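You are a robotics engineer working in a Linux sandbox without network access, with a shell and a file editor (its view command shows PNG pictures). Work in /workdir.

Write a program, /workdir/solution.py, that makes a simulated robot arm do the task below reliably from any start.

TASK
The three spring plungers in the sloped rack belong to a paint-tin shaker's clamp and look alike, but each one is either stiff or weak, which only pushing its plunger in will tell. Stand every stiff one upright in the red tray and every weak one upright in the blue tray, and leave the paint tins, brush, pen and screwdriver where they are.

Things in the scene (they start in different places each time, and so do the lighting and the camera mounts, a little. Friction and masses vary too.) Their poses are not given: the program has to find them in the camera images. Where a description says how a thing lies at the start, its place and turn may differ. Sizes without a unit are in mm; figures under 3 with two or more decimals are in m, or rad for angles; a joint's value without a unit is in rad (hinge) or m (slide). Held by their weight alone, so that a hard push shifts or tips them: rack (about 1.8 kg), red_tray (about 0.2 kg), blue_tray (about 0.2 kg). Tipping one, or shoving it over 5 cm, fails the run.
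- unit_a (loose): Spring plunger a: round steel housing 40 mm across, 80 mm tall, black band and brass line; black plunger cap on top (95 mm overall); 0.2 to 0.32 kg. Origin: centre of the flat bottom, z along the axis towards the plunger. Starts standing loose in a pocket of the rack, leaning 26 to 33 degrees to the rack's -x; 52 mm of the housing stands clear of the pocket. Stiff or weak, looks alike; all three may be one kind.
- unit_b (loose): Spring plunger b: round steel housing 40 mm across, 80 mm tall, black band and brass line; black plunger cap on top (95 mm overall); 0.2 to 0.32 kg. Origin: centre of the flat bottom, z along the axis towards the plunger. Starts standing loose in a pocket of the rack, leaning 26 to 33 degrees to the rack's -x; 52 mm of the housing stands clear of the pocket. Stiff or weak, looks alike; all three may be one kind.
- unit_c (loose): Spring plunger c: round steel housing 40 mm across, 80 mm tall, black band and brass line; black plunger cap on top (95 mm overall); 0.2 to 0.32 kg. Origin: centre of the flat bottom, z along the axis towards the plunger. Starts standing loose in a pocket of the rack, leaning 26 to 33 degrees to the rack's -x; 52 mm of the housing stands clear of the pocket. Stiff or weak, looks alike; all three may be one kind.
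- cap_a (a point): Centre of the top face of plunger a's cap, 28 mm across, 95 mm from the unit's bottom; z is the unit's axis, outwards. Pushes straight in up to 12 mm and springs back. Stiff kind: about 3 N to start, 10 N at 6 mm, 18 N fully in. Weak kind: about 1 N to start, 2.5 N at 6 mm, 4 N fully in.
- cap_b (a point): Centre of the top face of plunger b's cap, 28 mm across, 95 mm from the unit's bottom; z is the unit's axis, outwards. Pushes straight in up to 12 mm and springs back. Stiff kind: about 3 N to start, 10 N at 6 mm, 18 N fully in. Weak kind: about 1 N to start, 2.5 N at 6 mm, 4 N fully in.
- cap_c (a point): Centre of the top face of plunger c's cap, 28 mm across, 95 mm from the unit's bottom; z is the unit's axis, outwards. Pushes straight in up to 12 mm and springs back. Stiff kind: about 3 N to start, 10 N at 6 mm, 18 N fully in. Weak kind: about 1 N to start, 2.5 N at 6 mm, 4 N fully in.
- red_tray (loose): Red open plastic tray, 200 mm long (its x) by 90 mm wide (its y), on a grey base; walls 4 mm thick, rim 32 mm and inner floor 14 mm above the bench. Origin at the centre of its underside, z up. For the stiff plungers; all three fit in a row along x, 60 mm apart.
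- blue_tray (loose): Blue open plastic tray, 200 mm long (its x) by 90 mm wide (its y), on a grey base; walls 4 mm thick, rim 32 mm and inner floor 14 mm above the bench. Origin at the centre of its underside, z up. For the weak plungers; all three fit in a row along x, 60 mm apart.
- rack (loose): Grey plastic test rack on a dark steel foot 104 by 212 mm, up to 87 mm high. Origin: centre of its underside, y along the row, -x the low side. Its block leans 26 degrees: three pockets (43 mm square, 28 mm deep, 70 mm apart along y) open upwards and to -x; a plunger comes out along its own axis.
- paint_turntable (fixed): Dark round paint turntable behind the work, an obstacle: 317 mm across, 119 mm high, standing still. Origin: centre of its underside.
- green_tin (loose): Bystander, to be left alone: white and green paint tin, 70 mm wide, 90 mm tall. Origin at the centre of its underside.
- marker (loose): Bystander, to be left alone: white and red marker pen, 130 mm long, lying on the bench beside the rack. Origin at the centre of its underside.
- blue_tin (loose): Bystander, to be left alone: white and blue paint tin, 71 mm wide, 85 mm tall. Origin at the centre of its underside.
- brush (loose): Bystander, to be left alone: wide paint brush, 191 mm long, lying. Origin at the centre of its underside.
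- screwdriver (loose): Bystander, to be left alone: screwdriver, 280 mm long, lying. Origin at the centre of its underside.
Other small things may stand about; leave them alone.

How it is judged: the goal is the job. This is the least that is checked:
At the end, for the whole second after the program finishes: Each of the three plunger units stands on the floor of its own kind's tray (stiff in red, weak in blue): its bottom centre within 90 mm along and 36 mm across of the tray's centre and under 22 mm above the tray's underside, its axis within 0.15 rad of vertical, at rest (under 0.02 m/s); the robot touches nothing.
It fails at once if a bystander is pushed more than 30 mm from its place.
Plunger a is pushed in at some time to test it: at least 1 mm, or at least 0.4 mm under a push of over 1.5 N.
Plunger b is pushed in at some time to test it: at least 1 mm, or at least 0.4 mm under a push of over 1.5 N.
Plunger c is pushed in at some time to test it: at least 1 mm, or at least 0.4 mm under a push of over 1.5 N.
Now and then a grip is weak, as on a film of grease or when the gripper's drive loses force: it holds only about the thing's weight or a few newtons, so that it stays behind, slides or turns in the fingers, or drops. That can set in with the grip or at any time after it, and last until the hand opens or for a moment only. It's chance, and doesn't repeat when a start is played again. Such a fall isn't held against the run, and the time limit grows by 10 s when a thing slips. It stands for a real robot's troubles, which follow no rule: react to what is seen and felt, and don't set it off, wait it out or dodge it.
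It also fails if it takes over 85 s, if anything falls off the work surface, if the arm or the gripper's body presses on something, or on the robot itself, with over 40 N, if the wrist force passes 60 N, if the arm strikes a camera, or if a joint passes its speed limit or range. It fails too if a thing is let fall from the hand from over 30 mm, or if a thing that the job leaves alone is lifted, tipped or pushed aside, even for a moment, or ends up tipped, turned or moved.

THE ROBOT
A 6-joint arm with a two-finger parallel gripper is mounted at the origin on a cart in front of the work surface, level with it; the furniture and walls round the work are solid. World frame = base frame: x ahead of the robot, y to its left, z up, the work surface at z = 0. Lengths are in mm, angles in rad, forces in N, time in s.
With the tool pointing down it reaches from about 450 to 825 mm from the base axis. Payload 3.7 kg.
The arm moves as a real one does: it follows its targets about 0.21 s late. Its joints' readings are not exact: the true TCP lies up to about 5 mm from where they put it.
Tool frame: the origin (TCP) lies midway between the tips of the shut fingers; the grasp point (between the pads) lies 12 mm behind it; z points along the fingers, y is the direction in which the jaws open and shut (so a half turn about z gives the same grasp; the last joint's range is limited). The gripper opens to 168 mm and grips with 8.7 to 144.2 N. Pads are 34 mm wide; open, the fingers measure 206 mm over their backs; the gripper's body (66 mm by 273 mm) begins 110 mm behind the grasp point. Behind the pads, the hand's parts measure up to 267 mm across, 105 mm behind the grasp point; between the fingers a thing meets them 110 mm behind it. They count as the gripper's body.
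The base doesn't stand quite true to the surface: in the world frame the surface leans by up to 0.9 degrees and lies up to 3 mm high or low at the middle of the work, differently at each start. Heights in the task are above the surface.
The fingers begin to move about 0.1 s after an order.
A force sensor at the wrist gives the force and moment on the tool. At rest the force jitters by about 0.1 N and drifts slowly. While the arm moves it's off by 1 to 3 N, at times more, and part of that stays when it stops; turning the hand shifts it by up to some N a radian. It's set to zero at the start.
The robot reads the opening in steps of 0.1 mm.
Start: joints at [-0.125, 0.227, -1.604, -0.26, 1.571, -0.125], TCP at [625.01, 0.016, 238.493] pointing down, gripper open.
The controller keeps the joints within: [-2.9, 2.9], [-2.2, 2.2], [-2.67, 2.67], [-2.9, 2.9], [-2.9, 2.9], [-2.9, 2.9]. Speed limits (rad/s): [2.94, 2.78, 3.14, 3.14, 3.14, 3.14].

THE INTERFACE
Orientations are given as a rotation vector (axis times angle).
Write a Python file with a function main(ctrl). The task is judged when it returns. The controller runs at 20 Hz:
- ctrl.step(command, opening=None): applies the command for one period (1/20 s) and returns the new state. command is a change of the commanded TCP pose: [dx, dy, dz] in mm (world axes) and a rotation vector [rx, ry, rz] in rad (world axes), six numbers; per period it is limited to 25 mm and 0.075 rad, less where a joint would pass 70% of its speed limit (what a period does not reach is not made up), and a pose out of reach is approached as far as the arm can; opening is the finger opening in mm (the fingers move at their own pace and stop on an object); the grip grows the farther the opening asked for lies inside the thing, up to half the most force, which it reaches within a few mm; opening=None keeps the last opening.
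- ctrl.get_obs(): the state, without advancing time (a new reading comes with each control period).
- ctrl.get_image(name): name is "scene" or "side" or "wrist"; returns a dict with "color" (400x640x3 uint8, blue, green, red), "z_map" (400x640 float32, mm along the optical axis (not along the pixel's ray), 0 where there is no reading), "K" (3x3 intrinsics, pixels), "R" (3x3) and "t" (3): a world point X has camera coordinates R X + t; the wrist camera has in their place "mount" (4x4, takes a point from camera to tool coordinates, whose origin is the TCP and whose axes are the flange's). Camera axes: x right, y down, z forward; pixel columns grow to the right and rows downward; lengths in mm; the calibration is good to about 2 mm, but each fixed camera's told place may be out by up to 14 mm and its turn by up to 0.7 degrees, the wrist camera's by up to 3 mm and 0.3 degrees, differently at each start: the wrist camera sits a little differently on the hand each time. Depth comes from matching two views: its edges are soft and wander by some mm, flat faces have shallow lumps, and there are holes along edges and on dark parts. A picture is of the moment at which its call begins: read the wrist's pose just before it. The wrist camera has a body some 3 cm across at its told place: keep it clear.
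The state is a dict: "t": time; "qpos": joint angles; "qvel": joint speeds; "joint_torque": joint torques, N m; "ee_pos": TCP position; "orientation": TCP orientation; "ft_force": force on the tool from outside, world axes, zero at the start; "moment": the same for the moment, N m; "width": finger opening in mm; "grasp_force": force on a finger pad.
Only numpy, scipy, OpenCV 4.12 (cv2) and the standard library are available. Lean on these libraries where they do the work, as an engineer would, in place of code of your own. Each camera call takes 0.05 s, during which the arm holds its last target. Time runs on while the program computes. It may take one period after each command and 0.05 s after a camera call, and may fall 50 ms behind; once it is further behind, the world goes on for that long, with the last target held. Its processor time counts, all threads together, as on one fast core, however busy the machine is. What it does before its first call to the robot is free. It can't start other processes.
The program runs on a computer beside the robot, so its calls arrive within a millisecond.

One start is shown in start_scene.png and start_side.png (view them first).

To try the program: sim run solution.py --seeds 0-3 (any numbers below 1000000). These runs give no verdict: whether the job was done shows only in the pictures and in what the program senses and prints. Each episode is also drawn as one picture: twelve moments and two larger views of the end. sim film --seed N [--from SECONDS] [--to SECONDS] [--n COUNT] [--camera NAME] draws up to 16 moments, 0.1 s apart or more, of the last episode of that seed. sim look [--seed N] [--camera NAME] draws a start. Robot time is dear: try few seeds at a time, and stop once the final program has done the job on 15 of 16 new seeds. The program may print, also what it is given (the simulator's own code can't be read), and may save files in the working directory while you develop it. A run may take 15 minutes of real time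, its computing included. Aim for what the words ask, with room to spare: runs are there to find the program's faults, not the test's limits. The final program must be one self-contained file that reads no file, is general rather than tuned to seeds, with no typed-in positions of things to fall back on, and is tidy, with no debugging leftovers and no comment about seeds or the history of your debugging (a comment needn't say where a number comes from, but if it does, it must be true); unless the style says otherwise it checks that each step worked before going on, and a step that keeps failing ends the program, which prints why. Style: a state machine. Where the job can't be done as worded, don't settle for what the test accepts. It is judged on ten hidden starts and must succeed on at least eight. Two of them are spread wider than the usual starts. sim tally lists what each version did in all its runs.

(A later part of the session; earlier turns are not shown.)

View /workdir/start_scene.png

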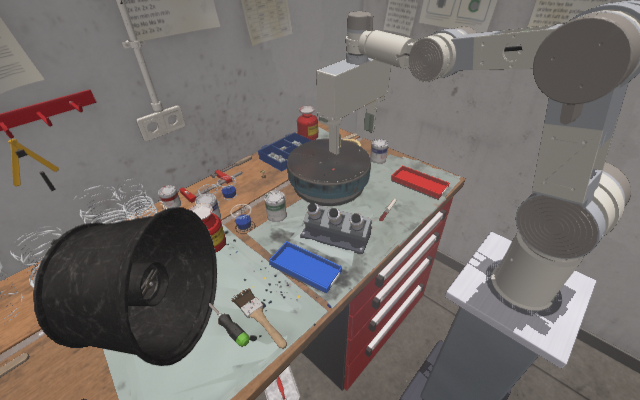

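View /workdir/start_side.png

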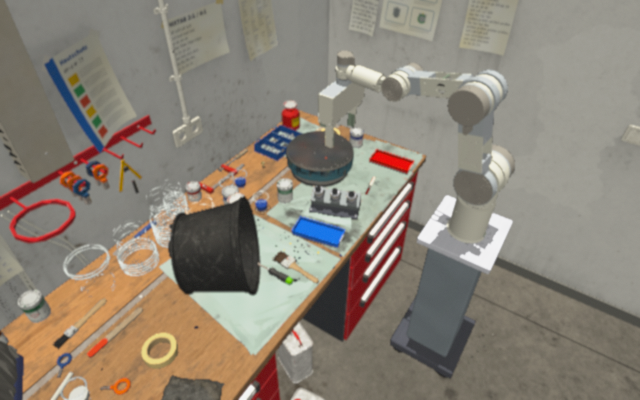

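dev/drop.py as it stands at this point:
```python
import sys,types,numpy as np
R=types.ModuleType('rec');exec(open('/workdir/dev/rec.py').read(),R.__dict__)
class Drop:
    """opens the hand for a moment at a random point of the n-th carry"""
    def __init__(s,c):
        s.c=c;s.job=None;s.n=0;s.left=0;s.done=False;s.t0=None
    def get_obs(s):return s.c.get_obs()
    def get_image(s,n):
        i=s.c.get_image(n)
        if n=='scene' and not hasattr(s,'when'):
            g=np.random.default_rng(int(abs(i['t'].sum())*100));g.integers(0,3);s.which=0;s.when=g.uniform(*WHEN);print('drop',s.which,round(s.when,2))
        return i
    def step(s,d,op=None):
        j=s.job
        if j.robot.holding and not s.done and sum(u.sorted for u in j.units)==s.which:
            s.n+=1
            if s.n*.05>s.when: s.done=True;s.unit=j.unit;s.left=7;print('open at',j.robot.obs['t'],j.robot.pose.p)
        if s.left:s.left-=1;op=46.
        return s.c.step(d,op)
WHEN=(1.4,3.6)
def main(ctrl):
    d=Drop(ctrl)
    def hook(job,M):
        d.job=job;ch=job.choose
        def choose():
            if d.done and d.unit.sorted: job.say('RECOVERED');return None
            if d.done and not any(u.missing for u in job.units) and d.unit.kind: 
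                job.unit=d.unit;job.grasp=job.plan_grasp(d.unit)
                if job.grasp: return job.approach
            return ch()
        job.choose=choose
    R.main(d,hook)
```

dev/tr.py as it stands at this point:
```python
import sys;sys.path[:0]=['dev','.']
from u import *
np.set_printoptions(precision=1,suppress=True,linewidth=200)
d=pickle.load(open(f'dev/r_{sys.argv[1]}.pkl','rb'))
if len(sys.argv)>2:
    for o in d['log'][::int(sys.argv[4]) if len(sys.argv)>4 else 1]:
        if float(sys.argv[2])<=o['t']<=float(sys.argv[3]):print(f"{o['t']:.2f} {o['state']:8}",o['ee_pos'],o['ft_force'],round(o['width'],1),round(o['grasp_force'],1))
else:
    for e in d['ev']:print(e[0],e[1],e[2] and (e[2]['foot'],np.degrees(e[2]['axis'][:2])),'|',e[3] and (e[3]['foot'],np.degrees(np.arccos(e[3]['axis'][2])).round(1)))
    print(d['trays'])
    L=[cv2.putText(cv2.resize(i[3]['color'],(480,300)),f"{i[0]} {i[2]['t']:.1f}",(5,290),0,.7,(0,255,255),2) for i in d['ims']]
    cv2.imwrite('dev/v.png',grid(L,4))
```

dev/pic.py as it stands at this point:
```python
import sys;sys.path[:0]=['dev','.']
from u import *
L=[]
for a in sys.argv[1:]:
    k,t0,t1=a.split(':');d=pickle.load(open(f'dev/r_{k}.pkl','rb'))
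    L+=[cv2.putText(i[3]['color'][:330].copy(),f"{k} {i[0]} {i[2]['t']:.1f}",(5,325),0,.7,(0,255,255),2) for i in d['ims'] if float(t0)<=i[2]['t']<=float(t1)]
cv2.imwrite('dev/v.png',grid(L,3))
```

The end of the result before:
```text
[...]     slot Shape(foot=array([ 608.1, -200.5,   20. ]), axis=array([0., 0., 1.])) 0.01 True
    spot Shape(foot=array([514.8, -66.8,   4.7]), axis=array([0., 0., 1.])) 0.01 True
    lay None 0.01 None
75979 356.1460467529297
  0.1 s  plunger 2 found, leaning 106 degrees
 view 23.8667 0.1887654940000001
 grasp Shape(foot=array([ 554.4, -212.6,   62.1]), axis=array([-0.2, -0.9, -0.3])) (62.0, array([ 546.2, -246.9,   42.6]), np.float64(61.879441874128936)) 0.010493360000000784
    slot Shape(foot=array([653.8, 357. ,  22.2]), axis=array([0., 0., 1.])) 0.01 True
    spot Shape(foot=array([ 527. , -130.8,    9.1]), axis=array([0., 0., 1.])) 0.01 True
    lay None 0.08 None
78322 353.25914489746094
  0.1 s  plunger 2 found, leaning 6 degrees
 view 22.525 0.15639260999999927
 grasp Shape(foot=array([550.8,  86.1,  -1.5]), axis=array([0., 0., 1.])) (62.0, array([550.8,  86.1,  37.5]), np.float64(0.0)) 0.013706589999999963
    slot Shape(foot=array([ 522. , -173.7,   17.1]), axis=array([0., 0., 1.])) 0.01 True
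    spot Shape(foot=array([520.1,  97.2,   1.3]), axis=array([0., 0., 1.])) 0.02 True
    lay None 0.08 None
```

```bash
cd /workdir; sim run dev/drop.py --seeds 7,9,14,15,16,17
```

```text
seed 7: ran (37.43 s, 0.28 s of it while the program computed)
  peaks (forces smoothed over 0.04 s; joint_speed as a share of its limit): {'wrist_N': 26.08, 'joint_speed': 0.29}
  printed:
    drop 0 2.5
     10.2 s  plunger 1 is weak: 3.6 N at 8.3 mm
     13.5 s  plunger 2 is weak: 3.5 N at 8.5 mm
     16.4 s  plunger 3 is stiff: 8.0 N at 3.7 mm
     19.5 s  plunger 3: slid in the fingers when lifted
     25.0 s  plunger 3: slid in the fingers when lifted
    open at 25.175 [635.9 258.6 103.7]
     36.1 s  plunger 3 stands in the red tray
     36.1 s  RECOVERED
    rec 75018 cam [-1.2 -1.7 -1.5]
seed 9: ran (78.08 s, 6.52 s of it while the program computed)
  peaks (forces smoothed over 0.04 s; joint_speed as a share of its limit): {'wrist_N': 15.87, 'joint_speed': 0.36}
  printed:
    drop 0 1.79
     10.0 s  plunger 1 is stiff: 8.4 N at 4.7 mm
     13.0 s  plunger 2 is stiff: 8.5 N at 4.6 mm
     16.0 s  plunger 3 is stiff: 8.2 N at 4.6 mm
    open at 20.25 [560.2 169.8 201.8]
     20.9 s  plunger 3: slipped out of the fingers
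     33.3 s  plunger 3 found, leaning 128 degrees
     46.8 s  plunger 1 stands in the red tray
     60.4 s  plunger 2 stands in the red tray
     60.4 s  plunger 3: no room for the fingers
     63.1 s  plunger 3: no room for the fingers
     70.8 s  plunger 3: no room for the fingers
     76.0 s  plunger 3: no room for the fingers
     76.0 s  gave up: plunger 3: no room for the fingers (4 times)
    rec 77389 cam [-1.  -0.  -1.2]
seed 14: ran (42.76 s, 1.76 s of it while the program computed)
  peaks (forces smoothed over 0.04 s; joint_speed as a share of its limit): {'wrist_N': 8.08, 'joint_speed': 0.45}
  printed:
    drop 0 2.61
      9.7 s  plunger 1 is weak: 3.1 N at 8.0 mm
     12.9 s  plunger 2 is stiff: 7.9 N at 3.9 mm
     16.5 s  plunger 3 is weak: 3.2 N at 8.0 mm
    open at 21.675 [618.3 119.2 224.7]
     22.3 s  plunger 3: slipped out of the fingers
     23.6 s  plunger 3 found, leaning 89 degrees
     25.7 s  plunger 3: not where it was last seen
     41.4 s  plunger 3 stands in the blue tray
     41.4 s  RECOVERED
    rec 77263 cam [-2.4 -0.6 -1. ]
seed 15: ran (46.82 s, 0.67 s of it while the program computed)
  peaks (forces smoothed over 0.04 s; joint_speed as a share of its limit): {'wrist_N': 6.28, 'joint_speed': 0.47}
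  printed:
    drop 0 3.51
      9.6 s  plunger 1 is weak: 3.0 N at 8.4 mm
     12.8 s  plunger 2 is weak: 3.3 N at 8.4 mm
     16.0 s  plunger 3 is weak: 3.5 N at 8.4 mm
    open at 22.0083 [618.6 374.4  81.2]
     22.6 s  plunger 3: slipped out of the fingers
     24.8 s  plunger 3 found, leaning 90 degrees
     29.9 s  plunger 3: the fingers did not close on the housing
     35.0 s  plunger 3: the fingers did not close on the housing
     40.1 s  plunger 3: the fingers did not close on the housing
     45.5 s  plunger 3: the fingers did not close on the housing
     45.5 s  gave up: plunger 3: the fingers did not close on the housing (4 times)
    rec 73906 cam [-1.1 -4.  -2.6]
seed 16: ran (25.82 s, 0.42 s of it while the program computed)
  peaks (forces smoothed over 0.04 s; joint_speed as a share of its limit): {'wrist_N': 15.34, 'joint_speed': 0.32}
  printed:
    drop 0 2.52
     10.0 s  plunger 1 is weak: 3.2 N at 8.1 mm
     13.3 s  plunger 2 is weak: 3.2 N at 8.1 mm
     16.4 s  plunger 3 is stiff: 8.4 N at 4.1 mm
    open at 21.5667 [520.3 449.  104.7]
     22.2 s  plunger 3: slipped out of the fingers
     24.2 s  plunger 3 found, leaning 6 degrees
     24.2 s  RECOVERED
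    rec 75619 cam [-2.6 -1.7 -2.4]
seed 17: ran (42.03 s, 0.68 s of it while the program computed)
  peaks (forces smoothed over 0.04 s; joint_speed as a share of its limit): {'wrist_N': 30.05, 'joint_speed': 0.45}
  printed:
    drop 0 2.14
     10.1 s  plunger 1 is stiff: 8.5 N at 5.4 mm
     14.0 s  plunger 2 is stiff: 8.3 N at 4.7 mm
     18.1 s  plunger 3 is weak: 3.0 N at 7.7 mm
    open at 22.9833 [678.9 345.7 108.4]
     23.6 s  plunger 3: slipped out of the fingers
     25.6 s  plunger 3 found, leaning 90 degrees
     35.9 s  plunger 3: the hand met resistance
     37.1 s  plunger 3: the hand met resistance
     39.1 s  plunger 3: the hand met resistance
     40.7 s  plunger 3: the hand met resistance
     40.7 s  gave up: plunger 3: the hand met resistance (4 times)
    rec 77090 cam [ 0.9 -1.6 -2.8]
seed 7 drawn, picture: /workdir/pics/film_29_7.png
seed 9 drawn, picture: /workdir/pics/film_29_9.png
seed 14 drawn, picture: /workdir/pics/film_29_14.png
seed 15 drawn, picture: /workdir/pics/film_29_15.png
seed 16 drawn, picture: /workdir/pics/film_29_16.png
seed 17 drawn, picture: /workdir/pics/film_29_17.png
6 run
```

```bash
cd /workdir; python3 dev/tr.py 75018 | tail -24|head -14; python3 dev/tr.py 75018 18.2 21.5 2; echo;python3 dev/tr.py 73906 | tail -8; python3 dev/tr.py 73906 28.6 30.1 2; echo; python3 dev/tr.py 77090 | tail -16; python3 dev/tr.py 77090 33 37.5 3;python3 dev/pic.py 75018:19:20 77389:33:34 77263:25:26 73906:24:31 77090:25:41
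```

View /workdir/dev/v.png

```text
inspect_rack 5.1 None | None
test 6.9 None | (array([493.3, 248.3,  50.7]), np.float64(27.2))
test 10.2 None | (array([563.9, 240.1,  51.1]), np.float64(27.0))
test 13.5 None | (array([632.1, 233.3,  51. ]), np.float64(25.4))
approach 16.4 None | (array([632.1, 233.3,  51. ]), np.float64(25.4))
grip 18.5 None | (array([633., 233.,  52.]), np.float64(26.9))
lift 18.9 (array([-0.3,  0.1, 39.5]), array([ 0.1, -0. ])) | (array([633., 233.,  52.]), np.float64(26.9))
put_back 19.5 (array([-0.3,  0.1, 39.5]), array([ 0.1, -0. ])) | (array([633., 233.,  52.]), np.float64(26.9))
withdraw 20.7 (array([-0.3,  0.1, 39.5]), array([ 0.1, -0. ])) | (array([633., 233.,  52.]), np.float64(26.9))
locate 21.5 None | (array([633., 233.,  52.]), np.float64(26.9))
approach 22.1 None | (array([633.4, 232.6,  52.1]), np.float64(27.4))
grip 24.0 None | (array([632.9, 232.9,  52.2]), np.float64(27.5))
lift 24.4 (array([-0.3,  0.1, 39.5]), array([ 0.1, -0. ])) | (array([632.9, 232.9,  52.2]), np.float64(27.5))
put_back 25.0 (array([-0.3,  0.1, 39.5]), array([ 0.1, -0. ])) | (array([632.9, 232.9,  52.2]), np.float64(27.5))
18.23 approach [635.5 253.2  94. ] [ 0.5 -0.5 -0.2] 62.1 0.0
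18.32 approach [635.1 251.3  89.6] [-0.4 -0.1 -0.7] 62.1 0.0
18.43 approach [635.3 250.8  88.1] [-0.  -0.1 -0.2] 62.1 0.0
18.52 grip     [635.4 250.8  87.8] [ 0.   0.2 -0.1] 62.1 0.0
18.62 grip     [635.4 250.8  87.6] [ 0.1 -0.  -0.3] 58.7 0.0
18.73 grip     [635.3 250.6  87.4] [-0.1 -0.  -0.1] 45.1 0.0
18.82 grip     [635.3 250.6  87.2] [-0.4  1.4  1. ] 38.5 71.9
18.93 lift     [635.3 250.6  87.2] [-0.5  1.4  1.2] 38.5 71.9
19.02 lift     [635.2 250.6  87.2] [ 0.7  2.  -0.2] 39.0 10.8
19.12 lift     [634.5 250.6  88.8] [ 0.8 -0.  -3.1] 39.0 8.5
19.23 lift     [635.4 253.4  94.6] [ 0.4  0.2 -1.7] 39.0 8.5
19.32 lift     [636.5 256.8 100.6] [ 0.5  0.6 -0.5] 39.0 8.5
19.43 lift     [636.4 258.2 103.1] [-0.2  0.5 -1. ] 39.0 8.5
19.57 put_back [636.  258.4 103.5] [ 0.3  0.8 -1.5] 39.0 8.5
19.68 put_back [636.  258.4 103.7] [ 0.1  1.1 -1.7] 39.0 8.5
19.77 put_back [636.  258.5 103.8] [ 0.1  1.  -1.5] 39.0 8.5
19.88 put_back [636.3 258.6 103.7] [0.4 1.1 0.6] 39.0 8.5
19.98 put_back [636.2 258.4 102.3] [0.1 1.1 0.3] 39.0 8.5
20.07 put_back [635.8 257.4 100.1] [0.3 1.3 0.5] 39.0 8.5
20.18 put_back [635.7 256.1  97.8] [0.8 1.9 0.6] 39.0 8.5
20.27 put_back [635.5 254.7  95.1] [ 0.3  2.4 -0. ] 39.0 8.5
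20.38 put_back [635.4 253.3  92.4] [ 0.2  2.2 -0.4] 39.0 8.5
20.48 put_back [635.2 252.1  90. ] [-0.3  1.9 -0.1] 39.0 8.5
20.57 put_back [635.1 251.   88.1] [ 0.2  1.5 -0.3] 39.0 8.5
20.68 put_back [635.1 250.5  87.2] [ 0.2  1.8 -0.2] 39.0 8.5
20.77 withdraw [635.2 250.4  86.9] [0.  1.9 0.1] 39.0 8.5
20.88 withdraw [635.3 249.9  86.9] [-0.1  0.1  0. ] 48.6 0.0
20.98 withdraw [635.3 249.8  86.9] [0.1 0.1 0. ] 55.0 0.0
21.07 withdraw [635.3 249.8  86.9] [-0.1  0.1 -0. ] 55.9 0.0
21.18 withdraw [634.8 249.7  87.4] [ 0.1 -0.6 -1.4] 56.1 0.0
21.27 withdraw [634.8 252.4  93.1] [ 0.2 -1.2 -2.8] 56.1 0.0
21.38 withdraw [636.1 258.9 106. ] [ 0.   0.6 -1.2] 56.1 0.0
21.48 withdraw [637.7 266.9 122. ] [-1.2 -0.1  0.6] 56.1 0.0

locate 35.9 None | (array([587.8, 393.9,  36.3]), np.float64(90.3))
approach 36.6 None | (array([589.7, 392.6,  36.2]), np.float64(90.2))
grip 39.7 None | (array([589. , 392.4,  36.4]), np.float64(90.5))
withdraw 40.1 None | (array([589. , 392.4,  36.4]), np.float64(90.5))
locate 40.9 None | (array([589. , 392.4,  36.4]), np.float64(90.5))
approach 41.6 None | (array([589.7, 390.1,  36.3]), np.float64(90.4))
grip 45.1 None | (array([589.3, 390.3,  36.3]), np.float64(90.3))
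{'red': {'centre': array([ 548.2, -237.5,   10.7]), 'along': array([ 1. , -0.1, -0. ])}, 'blue': {'centre': array([559.7, 374.2,  19.5]), 'along': array([1., 0., 0.])}}
28.65 approach [538.9 398.7  50. ] [-0.5  0.4  0.7] 62.1 0.0
28.75 approach [539.8 398.2  48.1] [-0.3  0.1  0.9] 62.1 0.0
28.85 approach [540.8 397.4  45.5] [-0.6  0.3  0.2] 62.1 0.0
28.95 approach [542.  396.7  43.2] [-0.2 -0.1  0.2] 62.1 0.0
29.05 approach [543.2 396.2  41.1] [-0.6 -0.3  0.4] 62.1 0.0
29.15 approach [544.5 395.7  39. ] [-0.6 -0.4  0.6] 62.1 0.0
29.25 approach [545.8 395.2  36.9] [-0.6 -0.3  0.3] 62.1 0.0
29.35 approach [547.  394.7  34.7] [-0.5 -0.1  0.1] 62.1 0.0
29.45 approach [548.1 394.1  32.5] [ 0.1 -0.3  0.1] 62.1 0.0
29.55 grip     [548.9 393.6  30.9] [-0.3 -0.1  0.1] 62.1 0.0
29.65 grip     [549.5 393.4  30.1] [-0.1 -0.2  0.1] 58.7 0.0
29.75 grip     [549.6 393.6  29.7] [-2.  -0.1  3.3] 45.6 69.3
29.85 grip     [549.7 393.5  29.6] [-1.1 -0.6  0.2] 45.1 68.4
29.95 withdraw [549.8 393.6  29.6] [-1.3 -0.6  0.4] 45.1 68.4
30.05 withdraw [549.8 393.6  29.6] [-0.2  0.1  0.7] 48.6 0.0

drop_noticed 23.6 (array([ 0.4, -0. , 43.1]), array([-0.8,  0. ])) | (array([640.3, 188.6,  51.6]), np.float64(27.3))
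search 24.0 None | (array([680.4, 347.1,  64.2]), np.float64(0.3))
approach 25.6 None | (array([652.1, 374.2,  40.5]), np.float64(90.2))
grip 30.8 None | (array([649.5, 374.1,  40.6]), np.float64(91.0))
lift 31.2 (array([38.3,  0.4, 11.2]), array([-50.5,  -0. ])) | (array([649.5, 374.1,  40.6]), np.float64(91.0))
carry 32.4 (array([39.9,  0. , 10.4]), array([-50.1,  -0. ])) | (array([649.5, 374.1,  40.6]), np.float64(91.0))
bumped 35.9 (array([39.9,  0. , 10.4]), array([-50.1,  -0. ])) | (array([649.5, 374.1,  40.6]), np.float64(91.0))
carry 35.9 (array([39.9,  0. , 10.4]), array([-50.1,  -0. ])) | (array([649.5, 374.1,  40.6]), np.float64(91.0))
bumped 37.1 (array([39.9,  0. , 10.4]), array([-50.1,  -0. ])) | (array([649.5, 374.1,  40.6]), np.float64(91.0))
carry 37.1 (array([39.9,  0. , 10.4]), array([-50.1,  -0. ])) | (array([649.5, 374.1,  40.6]), np.float64(91.0))
lower 38.9 (array([39.9,  0. , 10.4]), array([-50.1,  -0. ])) | (array([649.5, 374.1,  40.6]), np.float64(91.0))
bumped 39.1 (array([40.9,  0. ,  9.5]), array([-50.2,  -0. ])) | (array([649.5, 374.1,  40.6]), np.float64(91.0))
carry 39.1 (array([40.9,  0. ,  9.5]), array([-50.2,  -0. ])) | (array([649.5, 374.1,  40.6]), np.float64(91.0))
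lower 40.5 (array([40.9,  0. ,  9.5]), array([-50.2,  -0. ])) | (array([649.5, 374.1,  40.6]), np.float64(91.0))
bumped 40.7 (array([41. ,  0. ,  9.3]), array([-50.3,  -0. ])) | (array([649.5, 374.1,  40.6]), np.float64(91.0))
{'red': {'centre': array([ 572.3, -198.3,   15.7]), 'along': array([ 1. , -0.1, -0. ])}, 'blue': {'centre': array([620.7, 361.4,  22.7]), 'along': array([ 1. , -0.2, -0. ])}}
33.03 carry    [612.3 381.6 103.2] [ 0.1 -0.3 -4.2] 41.9 72.0
33.18 carry    [612.8 381.1 103.6] [-0.  -0.  -4.9] 41.9 72.0
33.33 carry    [613.4 380.1 103.7] [ 0.2 -0.5 -4.2] 41.9 72.0
33.48 carry    [614.1 379.  104. ] [ 0.4  0.2 -3.9] 41.9 72.0
33.63 carry    [615.  377.8 104.6] [-0.5  0.1 -4.5] 41.9 72.0
33.78 carry    [616.2 376.6 105.9] [ 0.2  0.3 -5.1] 41.9 72.0
33.93 carry    [617.1 374.9 106. ] [ 1.5  0.5 -4.7] 41.9 72.0
34.08 carry    [618.1 373.2 106.1] [ 0.2  0.5 -3.9] 41.9 72.0
34.23 carry    [619.  371.5 106.3] [-0.3 -0.1 -4.4] 41.9 72.0
34.38 carry    [620.  369.6 106.4] [-0.4  0.  -4.7] 41.9 72.1
34.53 carry    [621.  367.8 106.5] [ 0.  -0.6 -4.8] 41.9 72.1
34.68 carry    [622.  366.  106.6] [ 0.3  0.9 -4.1] 41.9 72.1
34.83 carry    [624.7 364.4 109.4] [0.6 1.6 5.3] 41.9 73.1
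34.98 carry    [627.6 363.7 113.2] [ 1.8  3.2 11.1] 41.9 73.8
35.13 carry    [629.8 362.6 116.1] [ 3.5  4.4 18.9] 41.9 74.6
35.28 carry    [631.5 361.5 118.2] [ 3.7  4.2 22.2] 41.9 74.8
35.43 carry    [632.  360.3 119. ] [ 1.6  5.2 28.9] 41.9 75.1
35.58 carry    [631.5 360.6 118.8] [-4.7 -5.  21.5] 41.8 73.0
35.73 carry    [631.  362.4 118.1] [-0.2 -1.4  0.3] 41.8 72.6
35.88 carry    [630.6 362.8 117.8] [-0.8 -0.9 -1.3] 41.8 72.5
36.03 carry    [630.4 362.7 117.3] [-0.8 -1.1  0.1] 41.8 72.6
36.18 carry    [631. 362. 118.] [0.6 0.2 0.1] 41.8 72.8
36.33 carry    [632.3 360.5 119.1] [1.8 2.6 8.3] 41.8 73.4
36.48 carry    [633.3 358.9 119.9] [ 3.3  3.2 16.8] 41.8 73.8
36.63 carry    [633.5 357.1 119.6] [ 3.3  4.7 22.5] 41.8 73.6
36.78 carry    [633.2 355.9 118.9] [ 3.5  6.  26.8] 41.8 73.5
36.93 carry    [633.3 356.2 119.6] [-4.9 -6.7 19.4] 41.8 72.4
37.08 carry    [633.8 358.3 120.7] [-0.6 -1.3  0.8] 41.8 72.5
37.23 carry    [633.7 358.6 120.7] [-1.  -1.5  1.7] 41.8 72.5
37.38 carry    [633.9 358.7 120.7] [ 1.5  0.4 -0.2] 41.8 72.7
```

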